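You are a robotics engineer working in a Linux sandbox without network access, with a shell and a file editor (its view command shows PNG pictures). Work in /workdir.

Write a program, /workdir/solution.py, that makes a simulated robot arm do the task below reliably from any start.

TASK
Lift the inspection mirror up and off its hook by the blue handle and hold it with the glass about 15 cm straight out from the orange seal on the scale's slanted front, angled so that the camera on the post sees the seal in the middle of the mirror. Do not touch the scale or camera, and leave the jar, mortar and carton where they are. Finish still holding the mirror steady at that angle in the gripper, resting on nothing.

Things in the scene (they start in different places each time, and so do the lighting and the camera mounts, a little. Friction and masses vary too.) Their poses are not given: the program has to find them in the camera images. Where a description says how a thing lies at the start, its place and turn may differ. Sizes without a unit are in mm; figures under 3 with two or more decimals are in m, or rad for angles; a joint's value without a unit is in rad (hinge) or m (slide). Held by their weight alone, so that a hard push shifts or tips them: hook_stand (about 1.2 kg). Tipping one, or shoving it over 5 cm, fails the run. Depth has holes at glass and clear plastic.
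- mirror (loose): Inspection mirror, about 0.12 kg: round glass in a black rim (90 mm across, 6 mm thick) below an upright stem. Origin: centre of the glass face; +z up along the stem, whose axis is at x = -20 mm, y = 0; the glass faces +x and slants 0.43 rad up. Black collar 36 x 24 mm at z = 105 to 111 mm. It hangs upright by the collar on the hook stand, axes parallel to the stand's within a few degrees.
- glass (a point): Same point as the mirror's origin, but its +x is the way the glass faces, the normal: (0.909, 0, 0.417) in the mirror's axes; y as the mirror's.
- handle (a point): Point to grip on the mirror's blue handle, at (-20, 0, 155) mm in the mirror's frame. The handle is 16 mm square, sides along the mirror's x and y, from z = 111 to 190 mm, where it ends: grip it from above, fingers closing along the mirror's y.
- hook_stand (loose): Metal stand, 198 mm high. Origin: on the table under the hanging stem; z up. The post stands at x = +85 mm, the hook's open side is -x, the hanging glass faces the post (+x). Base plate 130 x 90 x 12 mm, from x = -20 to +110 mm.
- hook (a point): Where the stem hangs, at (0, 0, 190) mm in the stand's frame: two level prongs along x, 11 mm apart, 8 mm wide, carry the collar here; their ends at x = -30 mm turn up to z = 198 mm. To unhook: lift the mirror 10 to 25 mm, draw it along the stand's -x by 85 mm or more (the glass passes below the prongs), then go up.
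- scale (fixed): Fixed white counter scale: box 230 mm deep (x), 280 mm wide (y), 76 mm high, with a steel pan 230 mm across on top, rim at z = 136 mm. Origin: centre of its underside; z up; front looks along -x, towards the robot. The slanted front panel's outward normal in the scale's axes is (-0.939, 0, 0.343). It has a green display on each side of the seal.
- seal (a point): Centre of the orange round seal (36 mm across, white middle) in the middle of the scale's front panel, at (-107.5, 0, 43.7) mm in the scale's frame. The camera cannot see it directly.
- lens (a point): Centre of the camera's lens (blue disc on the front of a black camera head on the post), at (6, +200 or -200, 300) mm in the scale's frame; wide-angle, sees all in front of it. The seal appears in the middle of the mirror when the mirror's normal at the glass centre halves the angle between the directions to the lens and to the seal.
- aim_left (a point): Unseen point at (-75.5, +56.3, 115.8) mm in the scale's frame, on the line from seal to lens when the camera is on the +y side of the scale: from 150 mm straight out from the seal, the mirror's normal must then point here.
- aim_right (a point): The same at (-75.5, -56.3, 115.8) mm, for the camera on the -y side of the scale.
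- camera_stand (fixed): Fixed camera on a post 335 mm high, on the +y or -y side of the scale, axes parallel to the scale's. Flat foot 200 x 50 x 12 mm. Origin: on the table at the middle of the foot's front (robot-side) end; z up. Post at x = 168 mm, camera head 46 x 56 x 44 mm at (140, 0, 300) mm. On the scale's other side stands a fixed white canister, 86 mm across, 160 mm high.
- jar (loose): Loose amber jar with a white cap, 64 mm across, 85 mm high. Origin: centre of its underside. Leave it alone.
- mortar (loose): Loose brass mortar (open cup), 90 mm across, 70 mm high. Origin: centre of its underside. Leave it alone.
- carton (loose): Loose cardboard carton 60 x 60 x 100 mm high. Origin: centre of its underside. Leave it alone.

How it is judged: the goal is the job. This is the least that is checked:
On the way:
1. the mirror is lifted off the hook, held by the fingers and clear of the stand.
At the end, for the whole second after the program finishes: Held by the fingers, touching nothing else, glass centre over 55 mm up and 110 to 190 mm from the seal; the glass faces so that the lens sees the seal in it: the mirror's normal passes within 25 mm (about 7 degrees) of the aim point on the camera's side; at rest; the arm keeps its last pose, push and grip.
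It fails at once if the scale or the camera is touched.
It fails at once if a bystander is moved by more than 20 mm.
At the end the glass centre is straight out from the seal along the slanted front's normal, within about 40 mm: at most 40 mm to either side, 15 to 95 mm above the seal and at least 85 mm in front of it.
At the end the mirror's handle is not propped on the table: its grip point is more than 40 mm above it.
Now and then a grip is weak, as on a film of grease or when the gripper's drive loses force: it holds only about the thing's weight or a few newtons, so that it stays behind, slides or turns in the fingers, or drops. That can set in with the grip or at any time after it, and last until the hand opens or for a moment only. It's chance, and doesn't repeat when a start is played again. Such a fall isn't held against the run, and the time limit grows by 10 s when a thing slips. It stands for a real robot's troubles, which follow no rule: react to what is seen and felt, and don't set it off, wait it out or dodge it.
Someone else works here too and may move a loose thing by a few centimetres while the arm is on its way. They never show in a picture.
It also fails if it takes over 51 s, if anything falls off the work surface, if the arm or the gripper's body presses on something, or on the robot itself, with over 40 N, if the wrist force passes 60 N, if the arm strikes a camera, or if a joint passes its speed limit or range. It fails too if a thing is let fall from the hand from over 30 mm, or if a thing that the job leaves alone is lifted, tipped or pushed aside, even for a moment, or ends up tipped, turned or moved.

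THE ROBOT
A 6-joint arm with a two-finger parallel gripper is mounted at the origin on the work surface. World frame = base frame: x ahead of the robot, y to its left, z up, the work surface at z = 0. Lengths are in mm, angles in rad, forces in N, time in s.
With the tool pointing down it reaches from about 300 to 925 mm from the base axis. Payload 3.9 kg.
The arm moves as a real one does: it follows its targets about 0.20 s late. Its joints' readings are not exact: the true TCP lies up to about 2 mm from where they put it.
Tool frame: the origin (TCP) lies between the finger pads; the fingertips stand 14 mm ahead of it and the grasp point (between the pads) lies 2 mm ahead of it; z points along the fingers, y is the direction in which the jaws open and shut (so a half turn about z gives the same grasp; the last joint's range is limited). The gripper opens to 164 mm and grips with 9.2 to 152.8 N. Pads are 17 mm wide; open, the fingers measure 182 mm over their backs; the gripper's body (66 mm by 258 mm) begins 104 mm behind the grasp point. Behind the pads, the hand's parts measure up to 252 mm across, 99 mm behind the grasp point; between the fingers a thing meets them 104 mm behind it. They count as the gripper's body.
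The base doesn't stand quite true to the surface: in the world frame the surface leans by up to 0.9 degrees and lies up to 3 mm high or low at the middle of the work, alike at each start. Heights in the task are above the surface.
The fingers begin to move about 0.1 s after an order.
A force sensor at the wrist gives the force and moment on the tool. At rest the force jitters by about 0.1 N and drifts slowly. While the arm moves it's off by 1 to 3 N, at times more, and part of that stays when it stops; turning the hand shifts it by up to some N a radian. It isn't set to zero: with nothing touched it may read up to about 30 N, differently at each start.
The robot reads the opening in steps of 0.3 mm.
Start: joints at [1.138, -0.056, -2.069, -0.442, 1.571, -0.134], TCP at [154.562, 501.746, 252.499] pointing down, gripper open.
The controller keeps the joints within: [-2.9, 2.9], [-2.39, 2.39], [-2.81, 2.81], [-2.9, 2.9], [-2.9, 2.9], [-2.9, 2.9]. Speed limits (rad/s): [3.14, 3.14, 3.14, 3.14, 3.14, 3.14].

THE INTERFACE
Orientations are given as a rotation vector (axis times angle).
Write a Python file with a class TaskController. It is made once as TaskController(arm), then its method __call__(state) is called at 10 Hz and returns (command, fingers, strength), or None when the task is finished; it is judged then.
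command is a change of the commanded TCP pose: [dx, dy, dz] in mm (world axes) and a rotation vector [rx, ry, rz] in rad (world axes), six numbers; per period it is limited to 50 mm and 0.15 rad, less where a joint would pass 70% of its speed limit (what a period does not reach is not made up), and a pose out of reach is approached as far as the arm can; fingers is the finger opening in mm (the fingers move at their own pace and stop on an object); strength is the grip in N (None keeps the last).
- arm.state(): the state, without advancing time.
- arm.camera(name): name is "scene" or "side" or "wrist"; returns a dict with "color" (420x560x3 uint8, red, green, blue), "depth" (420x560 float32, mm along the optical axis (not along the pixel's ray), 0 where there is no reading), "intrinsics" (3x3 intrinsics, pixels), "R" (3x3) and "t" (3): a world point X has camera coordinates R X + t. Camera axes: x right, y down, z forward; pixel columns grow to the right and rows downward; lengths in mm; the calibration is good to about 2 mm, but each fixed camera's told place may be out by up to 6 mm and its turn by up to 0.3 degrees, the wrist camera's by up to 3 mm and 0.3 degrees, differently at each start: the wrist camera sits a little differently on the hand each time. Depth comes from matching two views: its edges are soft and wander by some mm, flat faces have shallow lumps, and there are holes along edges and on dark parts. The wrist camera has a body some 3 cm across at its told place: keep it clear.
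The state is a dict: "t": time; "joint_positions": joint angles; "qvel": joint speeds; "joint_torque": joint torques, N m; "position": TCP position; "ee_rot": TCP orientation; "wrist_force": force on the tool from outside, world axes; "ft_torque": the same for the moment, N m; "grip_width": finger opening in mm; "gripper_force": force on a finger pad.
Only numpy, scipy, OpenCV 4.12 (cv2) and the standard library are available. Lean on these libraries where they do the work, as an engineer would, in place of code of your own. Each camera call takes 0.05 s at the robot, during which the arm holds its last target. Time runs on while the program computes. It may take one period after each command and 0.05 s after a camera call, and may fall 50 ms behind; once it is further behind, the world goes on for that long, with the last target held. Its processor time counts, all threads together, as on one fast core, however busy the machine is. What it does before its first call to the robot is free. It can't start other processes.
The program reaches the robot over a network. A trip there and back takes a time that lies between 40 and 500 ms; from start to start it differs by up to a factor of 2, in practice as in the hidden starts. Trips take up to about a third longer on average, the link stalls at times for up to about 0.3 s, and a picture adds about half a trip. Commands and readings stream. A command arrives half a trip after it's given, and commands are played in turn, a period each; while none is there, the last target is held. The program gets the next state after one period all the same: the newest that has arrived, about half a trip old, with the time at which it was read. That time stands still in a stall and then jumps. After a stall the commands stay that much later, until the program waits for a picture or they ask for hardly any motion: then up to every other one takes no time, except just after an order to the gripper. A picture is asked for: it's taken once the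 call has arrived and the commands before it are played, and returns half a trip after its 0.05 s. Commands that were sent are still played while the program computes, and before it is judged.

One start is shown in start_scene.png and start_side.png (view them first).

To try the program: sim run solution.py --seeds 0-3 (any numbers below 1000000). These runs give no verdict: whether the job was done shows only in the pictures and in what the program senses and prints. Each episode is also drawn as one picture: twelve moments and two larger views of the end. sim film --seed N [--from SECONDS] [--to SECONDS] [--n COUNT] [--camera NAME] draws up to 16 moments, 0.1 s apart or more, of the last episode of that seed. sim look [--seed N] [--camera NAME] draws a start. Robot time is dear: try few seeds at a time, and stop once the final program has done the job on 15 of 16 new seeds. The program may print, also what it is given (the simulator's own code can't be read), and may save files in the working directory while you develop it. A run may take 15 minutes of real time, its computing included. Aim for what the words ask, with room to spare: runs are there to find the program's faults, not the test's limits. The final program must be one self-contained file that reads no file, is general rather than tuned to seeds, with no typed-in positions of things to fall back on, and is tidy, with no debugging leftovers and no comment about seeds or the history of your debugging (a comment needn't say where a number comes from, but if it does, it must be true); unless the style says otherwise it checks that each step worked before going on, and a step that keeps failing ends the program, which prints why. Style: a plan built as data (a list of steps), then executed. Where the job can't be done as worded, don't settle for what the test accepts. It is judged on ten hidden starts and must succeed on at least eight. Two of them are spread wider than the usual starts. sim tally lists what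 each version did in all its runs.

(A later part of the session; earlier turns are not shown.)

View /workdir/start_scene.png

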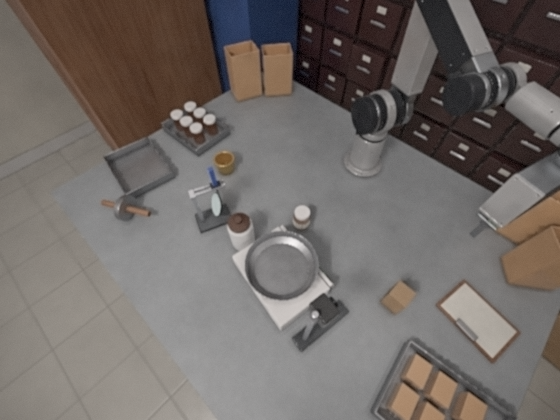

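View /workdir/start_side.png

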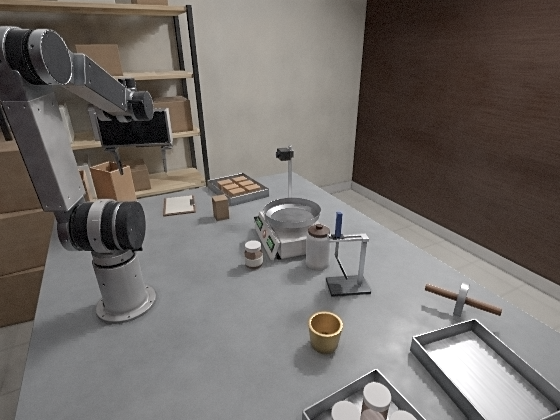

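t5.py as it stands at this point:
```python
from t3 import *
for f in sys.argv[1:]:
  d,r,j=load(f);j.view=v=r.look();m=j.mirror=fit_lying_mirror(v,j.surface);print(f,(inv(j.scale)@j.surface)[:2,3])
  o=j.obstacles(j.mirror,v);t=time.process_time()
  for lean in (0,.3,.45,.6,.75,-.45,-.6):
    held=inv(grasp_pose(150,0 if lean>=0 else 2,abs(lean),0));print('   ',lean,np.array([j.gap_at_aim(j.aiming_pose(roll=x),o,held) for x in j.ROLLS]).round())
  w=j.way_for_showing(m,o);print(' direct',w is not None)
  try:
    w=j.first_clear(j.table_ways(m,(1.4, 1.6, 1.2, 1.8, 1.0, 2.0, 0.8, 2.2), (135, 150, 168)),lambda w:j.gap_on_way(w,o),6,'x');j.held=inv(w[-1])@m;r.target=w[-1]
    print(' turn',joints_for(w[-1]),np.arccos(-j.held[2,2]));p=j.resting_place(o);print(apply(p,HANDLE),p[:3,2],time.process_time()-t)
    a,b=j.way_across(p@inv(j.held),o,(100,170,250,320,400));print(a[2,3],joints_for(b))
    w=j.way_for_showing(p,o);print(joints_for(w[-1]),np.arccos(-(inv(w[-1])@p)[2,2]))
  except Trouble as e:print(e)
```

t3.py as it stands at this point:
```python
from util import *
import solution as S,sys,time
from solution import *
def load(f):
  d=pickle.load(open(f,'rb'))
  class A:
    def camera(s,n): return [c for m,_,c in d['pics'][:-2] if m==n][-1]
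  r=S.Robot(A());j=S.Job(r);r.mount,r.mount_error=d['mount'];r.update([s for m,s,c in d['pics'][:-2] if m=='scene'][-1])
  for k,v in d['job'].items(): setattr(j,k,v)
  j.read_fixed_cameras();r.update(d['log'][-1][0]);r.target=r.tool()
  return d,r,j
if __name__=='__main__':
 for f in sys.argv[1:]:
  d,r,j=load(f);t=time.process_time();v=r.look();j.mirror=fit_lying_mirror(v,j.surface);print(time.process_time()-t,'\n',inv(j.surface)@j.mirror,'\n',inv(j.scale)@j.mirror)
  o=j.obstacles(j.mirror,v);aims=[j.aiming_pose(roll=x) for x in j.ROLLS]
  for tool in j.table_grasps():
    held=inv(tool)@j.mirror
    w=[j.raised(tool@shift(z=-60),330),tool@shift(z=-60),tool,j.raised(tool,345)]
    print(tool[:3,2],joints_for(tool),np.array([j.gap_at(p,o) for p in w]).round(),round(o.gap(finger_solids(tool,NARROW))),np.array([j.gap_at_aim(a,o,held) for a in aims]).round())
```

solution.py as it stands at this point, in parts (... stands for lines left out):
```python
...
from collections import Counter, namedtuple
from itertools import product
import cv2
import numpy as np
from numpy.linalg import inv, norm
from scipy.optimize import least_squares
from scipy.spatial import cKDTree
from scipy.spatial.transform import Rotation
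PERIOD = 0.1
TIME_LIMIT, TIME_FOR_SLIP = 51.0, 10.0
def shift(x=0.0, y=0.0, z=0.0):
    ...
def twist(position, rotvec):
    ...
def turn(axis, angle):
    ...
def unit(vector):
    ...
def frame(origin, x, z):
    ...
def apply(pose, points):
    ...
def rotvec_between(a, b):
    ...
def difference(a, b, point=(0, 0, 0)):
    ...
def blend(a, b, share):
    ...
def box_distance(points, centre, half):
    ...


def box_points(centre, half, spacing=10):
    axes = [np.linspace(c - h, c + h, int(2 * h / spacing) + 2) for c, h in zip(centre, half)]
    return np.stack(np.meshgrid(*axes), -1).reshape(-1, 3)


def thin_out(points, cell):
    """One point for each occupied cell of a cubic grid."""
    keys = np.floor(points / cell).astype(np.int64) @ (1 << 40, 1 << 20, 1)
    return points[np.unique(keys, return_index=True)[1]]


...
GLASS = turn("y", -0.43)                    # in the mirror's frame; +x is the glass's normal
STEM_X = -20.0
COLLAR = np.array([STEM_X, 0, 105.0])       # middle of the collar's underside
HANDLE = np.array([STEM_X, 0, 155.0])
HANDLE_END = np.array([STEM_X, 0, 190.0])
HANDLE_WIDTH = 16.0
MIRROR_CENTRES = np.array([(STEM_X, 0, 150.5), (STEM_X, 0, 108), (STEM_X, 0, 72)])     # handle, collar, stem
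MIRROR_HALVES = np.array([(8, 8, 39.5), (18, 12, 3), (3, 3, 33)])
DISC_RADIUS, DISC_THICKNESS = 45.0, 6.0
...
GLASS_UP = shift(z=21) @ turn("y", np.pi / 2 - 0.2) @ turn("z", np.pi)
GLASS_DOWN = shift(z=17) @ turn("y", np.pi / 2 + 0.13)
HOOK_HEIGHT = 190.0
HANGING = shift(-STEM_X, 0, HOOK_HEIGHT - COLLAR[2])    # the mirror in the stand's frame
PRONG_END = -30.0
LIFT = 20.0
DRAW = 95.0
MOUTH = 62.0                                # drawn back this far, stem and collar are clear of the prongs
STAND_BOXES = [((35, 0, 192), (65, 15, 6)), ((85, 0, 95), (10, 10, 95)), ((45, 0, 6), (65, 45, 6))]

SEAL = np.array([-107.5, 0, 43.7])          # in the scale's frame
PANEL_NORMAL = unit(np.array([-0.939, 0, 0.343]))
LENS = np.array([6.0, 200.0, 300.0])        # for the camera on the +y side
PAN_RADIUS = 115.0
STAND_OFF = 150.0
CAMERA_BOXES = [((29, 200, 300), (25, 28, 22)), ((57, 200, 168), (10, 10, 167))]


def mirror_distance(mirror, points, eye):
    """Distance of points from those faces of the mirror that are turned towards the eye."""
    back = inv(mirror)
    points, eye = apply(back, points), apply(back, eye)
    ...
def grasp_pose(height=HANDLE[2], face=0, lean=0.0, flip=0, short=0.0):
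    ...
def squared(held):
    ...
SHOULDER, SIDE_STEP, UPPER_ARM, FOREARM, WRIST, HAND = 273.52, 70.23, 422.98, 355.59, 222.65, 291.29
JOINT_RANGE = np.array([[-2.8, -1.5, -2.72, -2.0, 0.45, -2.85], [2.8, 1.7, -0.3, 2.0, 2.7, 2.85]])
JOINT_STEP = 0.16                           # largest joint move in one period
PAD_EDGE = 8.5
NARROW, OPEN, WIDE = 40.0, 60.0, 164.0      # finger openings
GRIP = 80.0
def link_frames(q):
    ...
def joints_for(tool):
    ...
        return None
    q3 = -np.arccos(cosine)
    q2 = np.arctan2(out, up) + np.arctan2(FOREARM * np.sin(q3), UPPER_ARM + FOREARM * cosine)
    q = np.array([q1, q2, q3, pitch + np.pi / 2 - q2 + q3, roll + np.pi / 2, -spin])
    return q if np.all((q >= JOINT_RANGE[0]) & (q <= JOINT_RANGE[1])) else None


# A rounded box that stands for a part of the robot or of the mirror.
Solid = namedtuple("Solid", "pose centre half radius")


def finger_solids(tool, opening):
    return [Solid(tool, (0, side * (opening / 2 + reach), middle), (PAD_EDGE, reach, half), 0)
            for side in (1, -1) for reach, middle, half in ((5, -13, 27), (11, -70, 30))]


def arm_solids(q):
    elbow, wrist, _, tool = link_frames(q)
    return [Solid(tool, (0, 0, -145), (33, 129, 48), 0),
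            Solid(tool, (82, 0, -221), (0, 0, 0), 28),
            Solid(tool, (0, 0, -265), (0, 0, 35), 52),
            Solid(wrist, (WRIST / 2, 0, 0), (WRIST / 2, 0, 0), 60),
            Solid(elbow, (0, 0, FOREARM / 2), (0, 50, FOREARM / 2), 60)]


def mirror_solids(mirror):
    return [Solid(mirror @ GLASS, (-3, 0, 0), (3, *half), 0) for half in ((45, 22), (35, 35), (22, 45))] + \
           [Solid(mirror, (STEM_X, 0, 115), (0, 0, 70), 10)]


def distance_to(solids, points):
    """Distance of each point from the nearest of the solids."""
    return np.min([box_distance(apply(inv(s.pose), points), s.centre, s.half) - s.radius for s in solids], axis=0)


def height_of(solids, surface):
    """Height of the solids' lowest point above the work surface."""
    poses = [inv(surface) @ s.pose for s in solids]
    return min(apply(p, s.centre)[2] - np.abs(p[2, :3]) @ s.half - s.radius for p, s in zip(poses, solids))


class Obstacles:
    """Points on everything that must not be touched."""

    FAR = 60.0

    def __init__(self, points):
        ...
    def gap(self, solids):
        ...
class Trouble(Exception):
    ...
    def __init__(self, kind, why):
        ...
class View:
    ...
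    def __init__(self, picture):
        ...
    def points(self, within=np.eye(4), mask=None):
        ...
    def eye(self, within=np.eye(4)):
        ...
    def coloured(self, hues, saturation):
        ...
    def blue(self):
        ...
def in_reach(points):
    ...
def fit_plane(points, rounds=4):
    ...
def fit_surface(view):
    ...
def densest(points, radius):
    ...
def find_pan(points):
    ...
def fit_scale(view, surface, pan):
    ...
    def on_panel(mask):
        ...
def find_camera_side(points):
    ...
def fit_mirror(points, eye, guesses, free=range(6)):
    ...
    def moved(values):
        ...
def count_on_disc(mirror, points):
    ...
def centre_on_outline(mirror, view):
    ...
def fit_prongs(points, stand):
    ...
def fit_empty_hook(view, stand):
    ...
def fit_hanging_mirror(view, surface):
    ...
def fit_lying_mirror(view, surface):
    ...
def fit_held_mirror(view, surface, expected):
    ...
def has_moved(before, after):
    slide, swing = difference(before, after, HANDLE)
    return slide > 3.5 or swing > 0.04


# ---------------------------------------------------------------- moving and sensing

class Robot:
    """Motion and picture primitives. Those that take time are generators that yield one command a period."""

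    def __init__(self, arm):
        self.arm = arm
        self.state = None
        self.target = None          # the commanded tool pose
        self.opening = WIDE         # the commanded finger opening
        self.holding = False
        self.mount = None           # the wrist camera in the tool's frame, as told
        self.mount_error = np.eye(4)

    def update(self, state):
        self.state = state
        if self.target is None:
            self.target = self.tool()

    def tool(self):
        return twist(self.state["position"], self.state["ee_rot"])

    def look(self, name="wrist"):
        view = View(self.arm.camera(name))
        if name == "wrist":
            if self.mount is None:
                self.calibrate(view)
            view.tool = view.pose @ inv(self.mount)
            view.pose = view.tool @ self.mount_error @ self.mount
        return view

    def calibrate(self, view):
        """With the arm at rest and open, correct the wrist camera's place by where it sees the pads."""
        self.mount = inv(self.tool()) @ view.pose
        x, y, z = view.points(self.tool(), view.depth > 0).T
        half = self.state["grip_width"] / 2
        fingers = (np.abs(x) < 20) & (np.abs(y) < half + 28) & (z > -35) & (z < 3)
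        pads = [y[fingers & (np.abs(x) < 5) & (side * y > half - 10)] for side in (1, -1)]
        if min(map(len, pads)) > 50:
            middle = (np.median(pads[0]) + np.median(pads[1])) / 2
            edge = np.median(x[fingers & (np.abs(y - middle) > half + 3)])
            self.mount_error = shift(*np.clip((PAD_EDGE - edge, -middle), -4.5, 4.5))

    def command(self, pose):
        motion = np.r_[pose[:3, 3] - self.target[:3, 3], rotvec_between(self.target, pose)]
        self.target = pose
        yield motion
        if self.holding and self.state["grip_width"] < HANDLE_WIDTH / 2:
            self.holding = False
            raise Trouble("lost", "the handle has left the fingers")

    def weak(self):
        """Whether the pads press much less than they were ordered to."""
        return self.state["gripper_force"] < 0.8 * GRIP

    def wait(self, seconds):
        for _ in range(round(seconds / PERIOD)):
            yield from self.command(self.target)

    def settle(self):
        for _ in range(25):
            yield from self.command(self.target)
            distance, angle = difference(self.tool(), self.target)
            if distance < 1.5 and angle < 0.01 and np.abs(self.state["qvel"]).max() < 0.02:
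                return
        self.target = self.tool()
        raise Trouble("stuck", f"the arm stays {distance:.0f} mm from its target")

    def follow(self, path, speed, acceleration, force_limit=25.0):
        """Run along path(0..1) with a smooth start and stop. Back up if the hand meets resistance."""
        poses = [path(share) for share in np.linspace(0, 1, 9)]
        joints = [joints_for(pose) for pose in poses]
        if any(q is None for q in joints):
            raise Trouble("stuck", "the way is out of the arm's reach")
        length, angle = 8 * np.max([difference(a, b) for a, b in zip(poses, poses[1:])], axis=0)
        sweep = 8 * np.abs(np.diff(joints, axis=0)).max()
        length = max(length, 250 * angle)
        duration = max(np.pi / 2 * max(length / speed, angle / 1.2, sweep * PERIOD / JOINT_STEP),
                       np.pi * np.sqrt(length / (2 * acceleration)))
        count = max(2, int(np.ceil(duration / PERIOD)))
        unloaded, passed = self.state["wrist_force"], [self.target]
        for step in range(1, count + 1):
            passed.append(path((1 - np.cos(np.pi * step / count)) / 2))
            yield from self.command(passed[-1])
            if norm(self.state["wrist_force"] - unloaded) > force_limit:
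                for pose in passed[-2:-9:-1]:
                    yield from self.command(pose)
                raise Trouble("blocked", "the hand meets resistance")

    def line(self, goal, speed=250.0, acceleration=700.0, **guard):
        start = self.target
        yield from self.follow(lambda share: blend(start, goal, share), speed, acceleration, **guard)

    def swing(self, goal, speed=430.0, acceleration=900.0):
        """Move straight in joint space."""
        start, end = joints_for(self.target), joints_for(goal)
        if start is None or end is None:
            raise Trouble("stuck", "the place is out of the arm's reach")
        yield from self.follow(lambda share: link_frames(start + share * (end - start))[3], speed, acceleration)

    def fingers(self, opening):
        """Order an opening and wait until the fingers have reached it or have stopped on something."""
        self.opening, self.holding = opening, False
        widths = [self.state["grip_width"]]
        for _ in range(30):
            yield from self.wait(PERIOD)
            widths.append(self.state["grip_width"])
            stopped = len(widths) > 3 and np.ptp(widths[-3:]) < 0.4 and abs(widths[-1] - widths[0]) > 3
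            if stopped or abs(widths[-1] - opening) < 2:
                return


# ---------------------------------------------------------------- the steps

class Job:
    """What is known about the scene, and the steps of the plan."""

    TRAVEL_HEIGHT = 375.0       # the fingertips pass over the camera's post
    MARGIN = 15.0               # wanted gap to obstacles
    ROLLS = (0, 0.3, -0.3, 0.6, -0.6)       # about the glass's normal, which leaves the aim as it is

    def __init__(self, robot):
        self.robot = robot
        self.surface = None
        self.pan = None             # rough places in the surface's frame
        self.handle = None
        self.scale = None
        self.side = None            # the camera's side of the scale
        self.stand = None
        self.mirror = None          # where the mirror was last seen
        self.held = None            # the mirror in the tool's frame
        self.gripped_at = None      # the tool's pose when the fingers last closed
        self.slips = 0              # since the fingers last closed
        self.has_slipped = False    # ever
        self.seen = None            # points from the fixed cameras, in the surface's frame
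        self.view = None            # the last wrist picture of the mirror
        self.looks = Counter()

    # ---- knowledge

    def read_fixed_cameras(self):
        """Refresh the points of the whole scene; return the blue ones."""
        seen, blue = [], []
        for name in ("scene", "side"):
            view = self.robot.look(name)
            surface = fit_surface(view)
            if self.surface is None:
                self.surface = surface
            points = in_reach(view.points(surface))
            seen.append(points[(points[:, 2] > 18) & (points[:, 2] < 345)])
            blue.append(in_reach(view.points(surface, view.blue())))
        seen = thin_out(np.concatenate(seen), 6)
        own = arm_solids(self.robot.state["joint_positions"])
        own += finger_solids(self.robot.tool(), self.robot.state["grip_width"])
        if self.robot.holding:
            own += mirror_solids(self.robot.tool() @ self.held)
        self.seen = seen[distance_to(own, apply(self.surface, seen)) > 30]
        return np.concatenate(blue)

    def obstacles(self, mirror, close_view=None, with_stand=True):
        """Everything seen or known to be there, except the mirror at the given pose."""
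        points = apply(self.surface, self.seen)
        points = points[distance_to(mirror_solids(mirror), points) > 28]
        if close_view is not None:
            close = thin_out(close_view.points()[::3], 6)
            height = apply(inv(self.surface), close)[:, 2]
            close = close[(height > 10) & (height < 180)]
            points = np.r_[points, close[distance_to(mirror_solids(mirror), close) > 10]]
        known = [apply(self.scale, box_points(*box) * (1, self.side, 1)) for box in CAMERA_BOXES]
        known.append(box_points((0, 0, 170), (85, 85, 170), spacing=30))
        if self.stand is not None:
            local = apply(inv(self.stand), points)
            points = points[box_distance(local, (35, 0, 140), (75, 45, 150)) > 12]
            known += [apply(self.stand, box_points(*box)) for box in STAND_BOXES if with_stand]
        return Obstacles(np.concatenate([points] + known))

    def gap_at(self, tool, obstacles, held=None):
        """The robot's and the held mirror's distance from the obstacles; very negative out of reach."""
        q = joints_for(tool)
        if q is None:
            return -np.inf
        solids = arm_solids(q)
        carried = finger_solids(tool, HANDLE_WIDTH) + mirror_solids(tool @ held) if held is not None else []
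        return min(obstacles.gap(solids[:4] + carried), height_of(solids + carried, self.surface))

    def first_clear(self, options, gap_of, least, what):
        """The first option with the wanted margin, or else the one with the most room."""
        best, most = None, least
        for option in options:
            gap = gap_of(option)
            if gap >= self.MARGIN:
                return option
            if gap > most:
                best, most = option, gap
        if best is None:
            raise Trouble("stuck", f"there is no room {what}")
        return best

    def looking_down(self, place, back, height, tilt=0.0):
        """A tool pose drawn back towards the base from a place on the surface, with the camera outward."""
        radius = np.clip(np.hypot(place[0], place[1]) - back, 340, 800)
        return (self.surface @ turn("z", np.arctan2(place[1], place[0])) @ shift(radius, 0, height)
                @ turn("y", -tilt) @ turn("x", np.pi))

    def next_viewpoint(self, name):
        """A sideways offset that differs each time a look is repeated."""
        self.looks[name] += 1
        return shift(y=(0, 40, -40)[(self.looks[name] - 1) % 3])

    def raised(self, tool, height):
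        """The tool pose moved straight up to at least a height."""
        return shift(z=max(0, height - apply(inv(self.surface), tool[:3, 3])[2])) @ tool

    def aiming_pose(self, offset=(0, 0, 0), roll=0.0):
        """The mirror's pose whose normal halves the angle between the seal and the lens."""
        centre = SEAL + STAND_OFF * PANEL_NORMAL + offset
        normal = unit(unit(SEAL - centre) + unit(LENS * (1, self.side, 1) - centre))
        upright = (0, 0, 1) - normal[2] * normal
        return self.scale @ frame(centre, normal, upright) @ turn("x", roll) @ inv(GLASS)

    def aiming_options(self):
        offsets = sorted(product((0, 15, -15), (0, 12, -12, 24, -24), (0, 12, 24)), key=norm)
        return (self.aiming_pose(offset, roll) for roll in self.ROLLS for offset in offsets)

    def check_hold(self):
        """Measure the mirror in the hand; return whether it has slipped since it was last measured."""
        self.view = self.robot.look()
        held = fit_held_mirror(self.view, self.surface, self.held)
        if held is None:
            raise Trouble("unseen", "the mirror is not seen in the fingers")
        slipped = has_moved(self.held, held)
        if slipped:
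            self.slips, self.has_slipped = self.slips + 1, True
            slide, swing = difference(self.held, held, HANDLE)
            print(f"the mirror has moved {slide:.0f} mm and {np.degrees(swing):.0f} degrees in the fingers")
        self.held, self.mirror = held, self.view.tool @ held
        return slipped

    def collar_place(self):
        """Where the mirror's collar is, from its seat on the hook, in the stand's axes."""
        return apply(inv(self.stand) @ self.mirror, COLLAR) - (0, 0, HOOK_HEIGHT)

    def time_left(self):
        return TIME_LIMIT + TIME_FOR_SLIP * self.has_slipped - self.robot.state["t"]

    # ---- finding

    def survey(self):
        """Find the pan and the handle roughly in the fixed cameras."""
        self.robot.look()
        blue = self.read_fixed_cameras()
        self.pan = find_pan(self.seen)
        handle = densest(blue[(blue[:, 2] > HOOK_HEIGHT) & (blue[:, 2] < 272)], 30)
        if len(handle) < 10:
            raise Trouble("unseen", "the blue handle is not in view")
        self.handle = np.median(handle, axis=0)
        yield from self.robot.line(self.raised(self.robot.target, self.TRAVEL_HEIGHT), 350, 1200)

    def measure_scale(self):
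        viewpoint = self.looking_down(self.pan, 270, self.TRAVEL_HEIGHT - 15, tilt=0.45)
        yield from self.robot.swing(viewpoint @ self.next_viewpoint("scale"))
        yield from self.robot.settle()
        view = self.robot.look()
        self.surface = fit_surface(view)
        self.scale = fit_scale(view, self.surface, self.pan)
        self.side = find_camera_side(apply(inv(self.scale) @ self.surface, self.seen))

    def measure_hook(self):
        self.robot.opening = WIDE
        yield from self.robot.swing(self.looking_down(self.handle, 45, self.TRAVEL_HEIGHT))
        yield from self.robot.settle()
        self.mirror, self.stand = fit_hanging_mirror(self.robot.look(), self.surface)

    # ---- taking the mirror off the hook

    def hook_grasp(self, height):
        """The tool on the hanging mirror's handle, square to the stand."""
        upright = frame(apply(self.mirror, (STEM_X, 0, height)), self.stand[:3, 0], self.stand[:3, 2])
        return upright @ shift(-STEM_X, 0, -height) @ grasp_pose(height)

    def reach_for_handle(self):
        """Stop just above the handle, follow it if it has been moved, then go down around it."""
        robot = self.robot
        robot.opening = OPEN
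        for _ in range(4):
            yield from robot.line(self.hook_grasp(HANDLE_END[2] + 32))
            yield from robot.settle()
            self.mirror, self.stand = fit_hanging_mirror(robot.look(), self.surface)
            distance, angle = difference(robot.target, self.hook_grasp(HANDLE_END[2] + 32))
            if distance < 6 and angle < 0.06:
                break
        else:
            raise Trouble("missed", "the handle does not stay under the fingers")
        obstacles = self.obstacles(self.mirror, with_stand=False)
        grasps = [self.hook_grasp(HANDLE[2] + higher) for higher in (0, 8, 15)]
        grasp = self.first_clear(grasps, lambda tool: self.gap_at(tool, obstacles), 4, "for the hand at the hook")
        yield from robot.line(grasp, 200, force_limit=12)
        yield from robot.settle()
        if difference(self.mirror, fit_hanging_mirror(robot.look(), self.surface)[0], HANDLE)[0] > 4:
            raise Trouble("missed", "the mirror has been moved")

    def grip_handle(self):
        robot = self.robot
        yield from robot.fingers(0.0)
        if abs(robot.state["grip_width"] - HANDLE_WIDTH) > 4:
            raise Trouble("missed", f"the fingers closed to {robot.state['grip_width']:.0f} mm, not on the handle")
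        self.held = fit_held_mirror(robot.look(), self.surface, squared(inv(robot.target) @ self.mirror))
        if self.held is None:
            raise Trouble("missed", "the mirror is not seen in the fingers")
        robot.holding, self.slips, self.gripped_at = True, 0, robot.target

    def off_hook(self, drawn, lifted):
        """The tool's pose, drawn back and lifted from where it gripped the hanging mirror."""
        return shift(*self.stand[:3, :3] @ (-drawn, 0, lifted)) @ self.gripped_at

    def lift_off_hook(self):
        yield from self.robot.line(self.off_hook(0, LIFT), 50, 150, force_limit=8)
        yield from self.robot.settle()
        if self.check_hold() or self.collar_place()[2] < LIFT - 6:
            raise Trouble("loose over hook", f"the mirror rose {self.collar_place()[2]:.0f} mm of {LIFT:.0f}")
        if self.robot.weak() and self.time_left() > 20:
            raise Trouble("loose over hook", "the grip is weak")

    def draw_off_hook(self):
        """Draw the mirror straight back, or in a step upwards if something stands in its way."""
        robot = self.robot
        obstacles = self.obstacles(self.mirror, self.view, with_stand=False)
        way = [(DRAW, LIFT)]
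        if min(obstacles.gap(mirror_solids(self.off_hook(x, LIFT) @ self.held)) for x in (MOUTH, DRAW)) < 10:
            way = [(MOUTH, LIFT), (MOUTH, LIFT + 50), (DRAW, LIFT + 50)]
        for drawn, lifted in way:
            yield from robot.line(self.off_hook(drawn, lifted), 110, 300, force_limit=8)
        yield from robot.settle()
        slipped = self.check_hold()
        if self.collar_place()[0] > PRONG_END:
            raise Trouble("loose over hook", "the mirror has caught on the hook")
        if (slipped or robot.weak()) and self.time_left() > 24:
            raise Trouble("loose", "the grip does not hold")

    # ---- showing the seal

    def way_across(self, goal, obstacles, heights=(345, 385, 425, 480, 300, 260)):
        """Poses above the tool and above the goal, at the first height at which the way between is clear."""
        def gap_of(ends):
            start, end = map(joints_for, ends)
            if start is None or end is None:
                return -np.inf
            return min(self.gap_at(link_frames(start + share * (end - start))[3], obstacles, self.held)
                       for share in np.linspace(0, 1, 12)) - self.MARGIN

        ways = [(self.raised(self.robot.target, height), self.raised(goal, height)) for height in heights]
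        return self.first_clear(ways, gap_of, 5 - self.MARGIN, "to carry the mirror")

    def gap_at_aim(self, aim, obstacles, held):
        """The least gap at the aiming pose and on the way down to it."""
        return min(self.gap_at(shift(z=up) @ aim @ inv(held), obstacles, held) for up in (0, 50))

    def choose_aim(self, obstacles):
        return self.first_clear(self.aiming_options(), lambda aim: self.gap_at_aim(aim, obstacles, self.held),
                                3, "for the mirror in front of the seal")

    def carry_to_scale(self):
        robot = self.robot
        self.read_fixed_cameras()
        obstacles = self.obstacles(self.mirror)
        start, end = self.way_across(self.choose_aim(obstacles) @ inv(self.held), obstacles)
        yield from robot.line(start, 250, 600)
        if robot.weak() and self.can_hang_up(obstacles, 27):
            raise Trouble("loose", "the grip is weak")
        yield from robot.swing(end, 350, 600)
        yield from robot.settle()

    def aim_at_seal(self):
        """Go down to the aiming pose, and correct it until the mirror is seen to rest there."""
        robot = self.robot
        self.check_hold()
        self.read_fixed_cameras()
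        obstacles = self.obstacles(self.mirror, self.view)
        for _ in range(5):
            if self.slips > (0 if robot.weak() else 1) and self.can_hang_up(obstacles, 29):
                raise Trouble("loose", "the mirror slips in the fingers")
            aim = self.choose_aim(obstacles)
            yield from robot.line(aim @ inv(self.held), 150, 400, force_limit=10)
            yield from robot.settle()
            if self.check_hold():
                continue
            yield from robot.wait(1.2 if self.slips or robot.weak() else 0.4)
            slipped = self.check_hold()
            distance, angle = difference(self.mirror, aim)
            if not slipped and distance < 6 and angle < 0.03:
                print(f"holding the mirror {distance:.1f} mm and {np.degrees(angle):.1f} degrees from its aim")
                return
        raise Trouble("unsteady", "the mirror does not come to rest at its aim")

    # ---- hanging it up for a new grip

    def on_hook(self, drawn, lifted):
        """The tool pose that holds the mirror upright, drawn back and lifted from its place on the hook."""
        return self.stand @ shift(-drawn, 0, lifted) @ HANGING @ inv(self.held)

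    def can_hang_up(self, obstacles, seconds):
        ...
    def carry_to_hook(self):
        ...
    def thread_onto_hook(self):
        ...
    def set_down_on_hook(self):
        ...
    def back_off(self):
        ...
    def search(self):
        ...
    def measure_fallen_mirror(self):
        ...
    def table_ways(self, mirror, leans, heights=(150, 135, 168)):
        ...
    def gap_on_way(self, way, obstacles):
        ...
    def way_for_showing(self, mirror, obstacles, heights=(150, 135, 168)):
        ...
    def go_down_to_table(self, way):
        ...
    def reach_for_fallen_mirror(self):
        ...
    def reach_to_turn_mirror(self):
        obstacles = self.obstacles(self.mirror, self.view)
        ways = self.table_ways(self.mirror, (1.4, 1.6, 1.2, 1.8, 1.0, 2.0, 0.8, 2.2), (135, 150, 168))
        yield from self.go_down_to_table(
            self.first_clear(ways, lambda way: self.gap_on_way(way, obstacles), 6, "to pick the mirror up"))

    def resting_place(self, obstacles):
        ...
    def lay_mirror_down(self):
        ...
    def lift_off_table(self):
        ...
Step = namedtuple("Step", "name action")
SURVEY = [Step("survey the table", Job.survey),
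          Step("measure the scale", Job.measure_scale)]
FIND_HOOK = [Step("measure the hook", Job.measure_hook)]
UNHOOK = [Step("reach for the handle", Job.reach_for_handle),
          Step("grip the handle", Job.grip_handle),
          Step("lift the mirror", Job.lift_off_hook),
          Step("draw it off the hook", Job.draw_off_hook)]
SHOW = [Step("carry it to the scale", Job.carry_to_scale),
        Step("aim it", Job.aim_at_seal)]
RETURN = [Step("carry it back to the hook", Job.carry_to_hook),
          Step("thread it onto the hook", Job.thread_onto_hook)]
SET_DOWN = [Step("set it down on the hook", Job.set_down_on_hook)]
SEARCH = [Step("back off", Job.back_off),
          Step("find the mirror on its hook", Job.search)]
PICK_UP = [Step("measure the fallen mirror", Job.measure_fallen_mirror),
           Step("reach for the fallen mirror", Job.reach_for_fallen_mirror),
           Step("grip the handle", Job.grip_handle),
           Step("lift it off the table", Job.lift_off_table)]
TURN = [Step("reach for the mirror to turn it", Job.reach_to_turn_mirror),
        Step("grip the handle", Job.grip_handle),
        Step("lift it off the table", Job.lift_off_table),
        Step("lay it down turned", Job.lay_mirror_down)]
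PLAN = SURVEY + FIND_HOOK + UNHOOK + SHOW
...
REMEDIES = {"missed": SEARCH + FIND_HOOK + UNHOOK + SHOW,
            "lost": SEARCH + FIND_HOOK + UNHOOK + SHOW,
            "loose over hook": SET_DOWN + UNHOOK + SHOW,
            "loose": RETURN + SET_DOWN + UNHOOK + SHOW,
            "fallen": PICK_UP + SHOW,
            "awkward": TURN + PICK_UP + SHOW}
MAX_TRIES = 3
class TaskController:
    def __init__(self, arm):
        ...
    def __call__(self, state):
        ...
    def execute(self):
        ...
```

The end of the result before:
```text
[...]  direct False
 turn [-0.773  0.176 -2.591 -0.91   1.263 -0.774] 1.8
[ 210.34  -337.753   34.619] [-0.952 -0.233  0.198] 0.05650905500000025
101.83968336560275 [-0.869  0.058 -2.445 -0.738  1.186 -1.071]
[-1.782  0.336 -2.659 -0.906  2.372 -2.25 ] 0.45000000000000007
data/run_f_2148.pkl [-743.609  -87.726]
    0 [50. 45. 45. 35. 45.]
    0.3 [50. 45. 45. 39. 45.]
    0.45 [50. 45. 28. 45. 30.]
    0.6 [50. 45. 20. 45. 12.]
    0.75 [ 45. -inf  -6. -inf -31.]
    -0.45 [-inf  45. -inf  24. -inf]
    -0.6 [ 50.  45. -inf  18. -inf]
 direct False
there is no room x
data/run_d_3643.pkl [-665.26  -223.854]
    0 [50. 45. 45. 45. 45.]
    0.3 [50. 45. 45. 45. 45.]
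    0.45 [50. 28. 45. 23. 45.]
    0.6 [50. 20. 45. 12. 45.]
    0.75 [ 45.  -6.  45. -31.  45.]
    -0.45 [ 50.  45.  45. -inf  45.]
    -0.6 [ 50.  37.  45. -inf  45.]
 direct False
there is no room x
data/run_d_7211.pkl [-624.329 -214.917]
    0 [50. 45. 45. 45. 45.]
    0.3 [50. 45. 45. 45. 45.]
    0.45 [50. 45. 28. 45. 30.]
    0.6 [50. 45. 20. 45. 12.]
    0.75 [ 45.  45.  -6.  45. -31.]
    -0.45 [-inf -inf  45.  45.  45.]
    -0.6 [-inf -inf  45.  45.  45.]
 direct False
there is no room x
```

```bash
cd /workdir; cat > t6.py <<'E'
from t3 import *
d,r,j=load('data/run_e_2212.pkl');j.view=v=r.look();m=j.mirror=fit_lying_mirror(v,j.surface)
o=j.obstacles(m,v);a=j.aiming_pose();held=inv(grasp_pose());tool=a@inv(held)
for s in arm_solids(joints_for(tool))[:4]+mirror_solids(a):
  D=distance_to([s],o.points);print(D.min().round(),(D<10).sum(),apply(inv(j.scale),o.points[D.argmin()]),o.points[D.argmin()],D.argmin(),len(j.seen))
im=[d['pics'][1][2]['color'],d['pics'][2][2]['color'],d['pics'][3][2]['color']];cv2.imwrite('m.png',np.hstack(im)[...,::-1])
d,r,j=load('data/run_f_2148.pkl');j.view=v=r.look();m=j.mirror=fit_lying_mirror(v,j.surface)
o=j.obstacles(m,v);print(apply(m,HANDLE))
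for w in j.table_ways(m,(1.4,1.6,1.8,2.0,2.2,2.4),(135,)):
  print(np.arccos(-(inv(w[-1])@m)[2,2]),joints_for(w[-1]),[round(j.gap_at(p,o),0) for p in w],o.gap(finger_solids(w[-1],NARROW)))
E
python3 t6.py
```

View /workdir/m.png

```text
195.0 0 [   4. -172.  322.] [697.857  65.723 323.07 ] 9331 9199
155.0 0 [   4. -172.  322.] [697.857  65.723 323.07 ] 9331 9199
204.0 0 [   4. -172.  322.] [697.857  65.723 323.07 ] 9331 9199
222.0 0 [   4. -172.  322.] [697.857  65.723 323.07 ] 9331 9199
-2.0 60 [-242.095   32.401   98.646] [477.658 294.292  96.137] 2445 9199
-3.0 57 [-240.101   27.628   71.267] [479.243 289.036  68.82 ] 2443 9199
-2.0 48 [-245.333   20.209   89.921] [473.107 282.453  87.512] 2352 9199
40.0 0 [-233.335   14.67    99.888] [484.348 275.697  97.611] 2493 9199
[ 199.066 -103.775   14.312]
2.4 [-0.249  0.133 -2.561 -0.519  1.192 -0.459] [60.0, 60.0, np.float64(52.0), np.float64(31.0), np.float64(23.0)] 7.878981316991172
2.4 [-0.249  0.133 -2.561 -0.519  1.192  2.683] [60.0, 60.0, 60.0, 60.0, 60.0] 7.878981316991144
```

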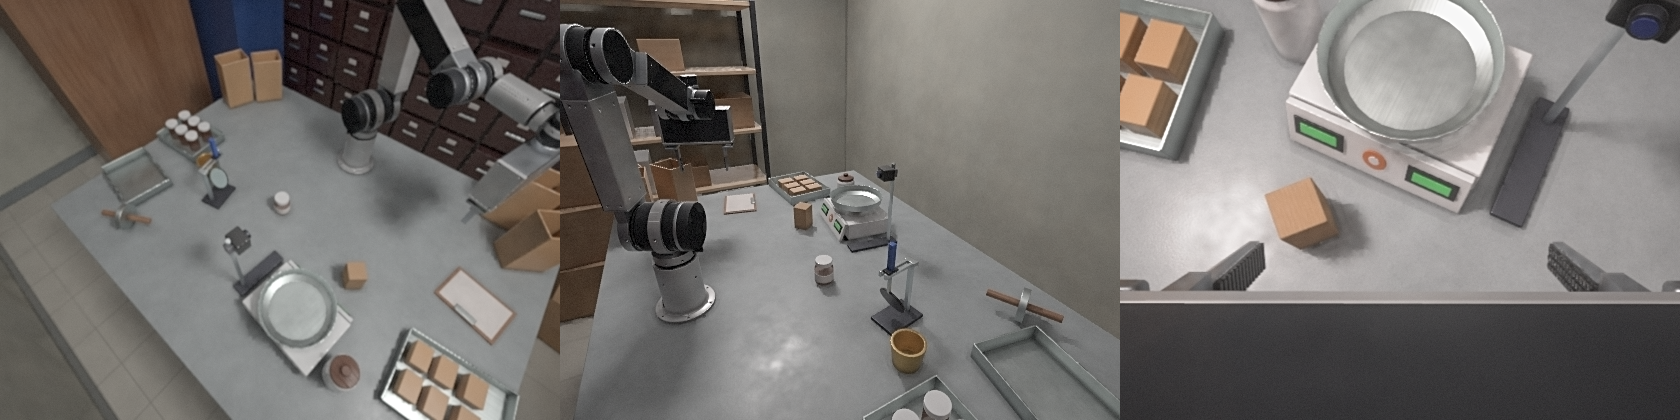

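```bash
cd /workdir; python3 - <<'E'
s=open('solution.py').read()
def rep(a,b,n=1):
    global s
    assert s.count(a)==n,(s.count(a),a)
    s=s.replace(a,b)
def between(a,b,new):
    global s
    i=s.index(a);j=s.index(b,i) if b else len(s)
    s=s[:i]+new+s[j:]
rep("""# A rounded box that stands for a part of the robot or of the mirror.
Solid = namedtuple("Solid", "pose centre half radius")""","""# A part of the robot or of the mirror: a box, or a disc across its x axis, grown by a radius.
Solid = namedtuple("Solid", "pose centre half radius disc", defaults=(0, False))""")
between("def mirror_solids","def height_of",'''def mirror_solids(mirror):
    return [Solid(mirror @ GLASS, (-DISC_THICKNESS / 2, 0, 0), (DISC_THICKNESS / 2, DISC_RADIUS, DISC_RADIUS), disc=True),
            Solid(mirror, (STEM_X, 0, 115), (0, 0, 70), 10)]


def distance_to(solids, points):
    """Distance of each point from the nearest of the solids."""
    nearest = np.full(len(points), np.inf)
    for solid in solids:
        local = apply(inv(solid.pose), points)
        if solid.disc:
            local[:, 1], local[:, 2] = np.hypot(local[:, 1], local[:, 2]), 0
        nearest = np.minimum(nearest, box_distance(local, solid.centre, solid.half) - solid.radius)
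    return nearest


''')
rep("(PAD_EDGE, reach, half), 0)","(PAD_EDGE, reach, half))")
rep("(33, 129, 48), 0)","(33, 129, 48))")
rep("""STAND_OFF = 150.0
""","""GLASS_PLACE = SEAL + 150 * PANEL_NORMAL     # where the glass should be
""")
between("    def obstacles(","        known = [",'''    def low_points(self, view):
        """What a wrist picture shows of the things that stand on the table."""
        points = view.points(self.surface)[::2]
        return apply(self.surface, thin_out(points[(points[:, 2] > 10) & (points[:, 2] < 180)], 4))

    def obstacles(self, mirror, close_view=None, with_stand=True):
        """Everything seen or known to be there, except the mirror at the given pose.

        The wrist camera's points are the more exact: they replace the fixed cameras' points near them.
        """
        rough = apply(self.surface, self.seen)
        rough = rough[distance_to(mirror_solids(mirror), rough) > 28]
        exact = self.around_scale[is_near(self.around_scale, rough, 18)]
        if close_view is not None:
            close = self.low_points(close_view)
            exact = np.r_[exact, close[distance_to(mirror_solids(mirror), close) > 13]]
        points = np.r_[exact, rough[~is_near(rough, exact, 15)]]
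''')
rep("""def thin_out(""",'''def is_near(points, others, distance):
    return cKDTree(others).query(points, distance_upper_bound=distance)[0] < distance


def thin_out(''')
rep("""        self.view = None   ""","""        self.around_scale = None    # points from the wrist picture of the scale
        self.view = None   """)
rep("""        self.side = find_camera""","""        self.around_scale = self.low_points(view)
        self.side = find_camera""")
between("    def aiming_pose","    def check_hold",'''    def aiming_pose(self, centre=GLASS_PLACE, roll=0.0):
        """The mirror's pose whose normal halves the angle between the seal and the lens."""
        normal = unit(unit(SEAL - centre) + unit(LENS * (1, self.side, 1) - centre))
        upright = (0, 0, 1) - normal[2] * normal
        return self.scale @ frame(centre, normal, upright) @ turn("x", roll) @ inv(GLASS)

''')
between("    def gap_at_aim","    def carry_to_scale",'''    def gap_at_aim(self, aim, obstacles, held):
        """The arm's least gap at the aiming pose and on the way down to it."""
        return min(self.gap_at(shift(z=up) @ aim @ inv(held), obstacles) for up in (0, 50))

    def seal_is_hidden(self, centre, obstacles):
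        """Whether something stands between the seal and a glass at this place."""
        sight = self.scale @ frame(SEAL, (0, 0, 1), centre - SEAL)
        length = norm(centre - SEAL) - 35
        return obstacles.gap([Solid(sight, (15, 0, 35 + length / 2), (15, 0, length / 2))]) < 6

    def choose_aim(self, obstacles):
        """The aiming pose straight out from the seal, or as little aside as a thing standing there demands."""
        def room_at(centre):
            aim = self.aiming_pose(centre)
            gap = min(obstacles.gap(mirror_solids(shift(z=up) @ aim)) for up in (0, 30))
            return min(gap, self.MARGIN) * 0.6 if self.seal_is_hidden(centre, obstacles) else gap

        offsets = product((0, 12, -12, 24, -24, 36), (0, 11, -11, 22, -22, 32, -32), (0, 12, 24, 34))
        centres = [GLASS_PLACE + offset for offset in sorted(offsets, key=norm)]
        centre = self.first_clear([c for c in centres if 120 < norm(c - SEAL) < 180], room_at, 3,
                                  "for the mirror in front of the seal")
        return self.first_clear([self.aiming_pose(centre, roll) for roll in self.ROLLS],
                                lambda aim: self.gap_at_aim(aim, obstacles, self.held), 5, "for the arm at the scale")

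''')
rep("""            yield from robot.line(aim @ inv(self.held), 150, 400, force_limit=10)
""","""            goal = aim @ inv(self.held)
            if norm(goal[:2, 3] - robot.target[:2, 3]) > 4 and robot.target[2, 3] > goal[2, 3] + 40:
                yield from robot.line(shift(z=robot.target[2, 3] - goal[2, 3]) @ goal, 150, 400, force_limit=10)
            yield from robot.line(goal, 150, 400, force_limit=10)
""")
rep("""                print(f"holding the mirror {distance:.1f} mm and {np.degrees(angle):.1f} degrees from its aim")
""","""                self.report(obstacles)
""")
rep("""    # ---- hanging it up""",'''    def report(self, obstacles):
        centre = (inv(self.scale) @ self.mirror)[:3, 3]
        print(f"holding the glass {norm(centre - SEAL):.0f} mm from the seal, "
              f"{norm(np.cross(centre - SEAL, PANEL_NORMAL)):.0f} mm off the line straight out from it, "
              f"{obstacles.gap(mirror_solids(self.mirror)):.0f} mm or more from other things")
        if self.seal_is_hidden(centre, obstacles):
            print("but a thing that must be left alone stands between the mirror and the seal")

    # ---- hanging it up''')
rep("(1.4, 1.6, 1.2, 1.8, 1.0, 2.0, 0.8, 2.2)","(1.4, 1.6, 1.2, 1.8, 1.0, 2.0, 0.8, 2.2, 2.4)")
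open('solution.py','w').write(s)
E
sed -i "s/  j.read_fixed_cameras();/  j.around_scale=j.low_points([v for _,v in __import__('t2').views(d)][1]);j.read_fixed_cameras();/" t3.py
cat > t6.py <<'E'
from t3 import *
import glob
for f in sorted(glob.glob('data/run_[b-f]*')):
  d,r,j=load(f);j.held=inv(grasp_pose());t=time.process_time()
  m=j.mirror if f[9] in 'def' else r.tool()@j.held
  for i in (1,2): d['pics'].insert(-2,d['pics'][i])
  r.update(d['log'][0][0]);j.read_fixed_cameras();t=time.process_time()
  o=j.obstacles(j.stand@HANGING);t1=time.process_time();a=j.choose_aim(o);j.mirror=a;print(f,(inv(j.scale)@a)[:3,3]-SEAL,'%.2f %.2f'%(t1-t,time.process_time()-t1),end=' ');j.report(o)
E
OMP_NUM_THREADS=1 python3 t6.py; OMP_NUM_THREADS=1 python3 t5.py data/run_e* data/run_f_2148.pkl | grep -v '^   '
```

```text
data/run_b_0156.pkl [-140.894    0.      51.466] 0.02 0.00 holding the glass 150 mm from the seal, 0 mm off the line straight out from it, 60 mm or more from other things
data/run_b_0353.pkl [-140.894   -0.      51.466] 0.02 0.00 holding the glass 150 mm from the seal, 0 mm off the line straight out from it, 60 mm or more from other things
data/run_b_0748.pkl [-140.894    0.      51.466] 0.02 0.00 holding the glass 150 mm from the seal, 0 mm off the line straight out from it, 60 mm or more from other things
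data/run_b_1419.pkl [-140.894    0.      51.466] 0.02 0.00 holding the glass 150 mm from the seal, 0 mm off the line straight out from it, 60 mm or more from other things
data/run_b_2180.pkl [-140.894    0.      51.466] 0.02 0.00 holding the glass 150 mm from the seal, 0 mm off the line straight out from it, 60 mm or more from other things
data/run_b_2574.pkl [-140.894    0.      51.466] 0.02 0.00 holding the glass 150 mm from the seal, 0 mm off the line straight out from it, 60 mm or more from other things
data/run_b_4345.pkl [-140.894    0.      51.466] 0.02 0.00 holding the glass 150 mm from the seal, 0 mm off the line straight out from it, 46 mm or more from other things
data/run_b_4898.pkl [-140.894    0.      51.466] 0.02 0.00 holding the glass 150 mm from the seal, 0 mm off the line straight out from it, 55 mm or more from other things
data/run_c_3045.pkl [-140.894  -11.      51.466] 0.02 0.00 holding the glass 150 mm from the seal, 11 mm off the line straight out from it, 18 mm or more from other things
data/run_c_4833.pkl [-140.894    0.      51.466] 0.02 0.00 holding the glass 150 mm from the seal, 0 mm off the line straight out from it, 60 mm or more from other things
data/run_d_3643.pkl [-140.894    0.      51.466] 0.02 0.00 holding the glass 150 mm from the seal, 0 mm off the line straight out from it, 60 mm or more from other things
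data/run_d_7211.pkl [-140.894    0.      51.466] 0.01 0.00 holding the glass 150 mm from the seal, 0 mm off the line straight out from it, 60 mm or more from other things
data/run_e_2186.pkl [-140.894   -0.      51.466] 0.01 0.00 holding the glass 150 mm from the seal, 0 mm off the line straight out from it, 60 mm or more from other things
data/run_e_2212.pkl [-164.894  -22.      51.466] 0.02 0.04 holding the glass 174 mm from the seal, 23 mm off the line straight out from it, 20 mm or more from other things
data/run_e_5950.pkl [-140.894    0.      51.466] 0.02 0.00 holding the glass 150 mm from the seal, 0 mm off the line straight out from it, 60 mm or more from other things
data/run_f_2148.pkl [-140.894    0.      51.466] 0.01 0.00 holding the glass 150 mm from the seal, 0 mm off the line straight out from it, 60 mm or more from other things
data/run_f_5243.pkl [-140.894    0.      51.466] 0.02 0.00 holding the glass 150 mm from the seal, 0 mm off the line straight out from it, 59 mm or more from other things
data/run_e_2186.pkl [-713.073 -206.808]
 direct False
 turn [-0.892  0.295 -2.697 -1.408  1.558 -0.502] 1.4
[ 322.193 -339.399   38.267] [-0.886 -0.417  0.204] 0.049974038
105.50454616273558 [-0.899  0.122 -2.432 -0.982  1.536 -1.34 ]
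[-1.467  0.451 -2.532 -1.01   2.418 -2.095] 0.44999999999999984
data/run_e_2212.pkl [-684.015 -313.083]
 direct True
 turn [-1.375  0.174 -2.648 -1.099  1.616  0.293] 1.2
[ 214.612 -341.949   34.984] [-0.224 -0.952  0.208] 0.05742817499999997
102.4167512118566 [-1.228 -0.067 -2.527 -0.757  1.664  0.566]
[-1.366  0.299 -2.199 -0.363  1.82  -2.783] 0.75
data/run_e_5950.pkl [-681.562 -116.287]
 direct False
 turn [-0.773  0.176 -2.591 -0.91   1.263 -0.774] 1.8
[ 210.34  -337.753   34.619] [-0.952 -0.233  0.198] 0.053609722000000026
101.83968336560275 [-0.869  0.058 -2.445 -0.738  1.186 -1.071]
[-1.782  0.336 -2.659 -0.906  2.372 -2.25 ] 0.45000000000000007
data/run_f_2148.pkl [-743.609  -87.726]
 direct False
there is no room x
```

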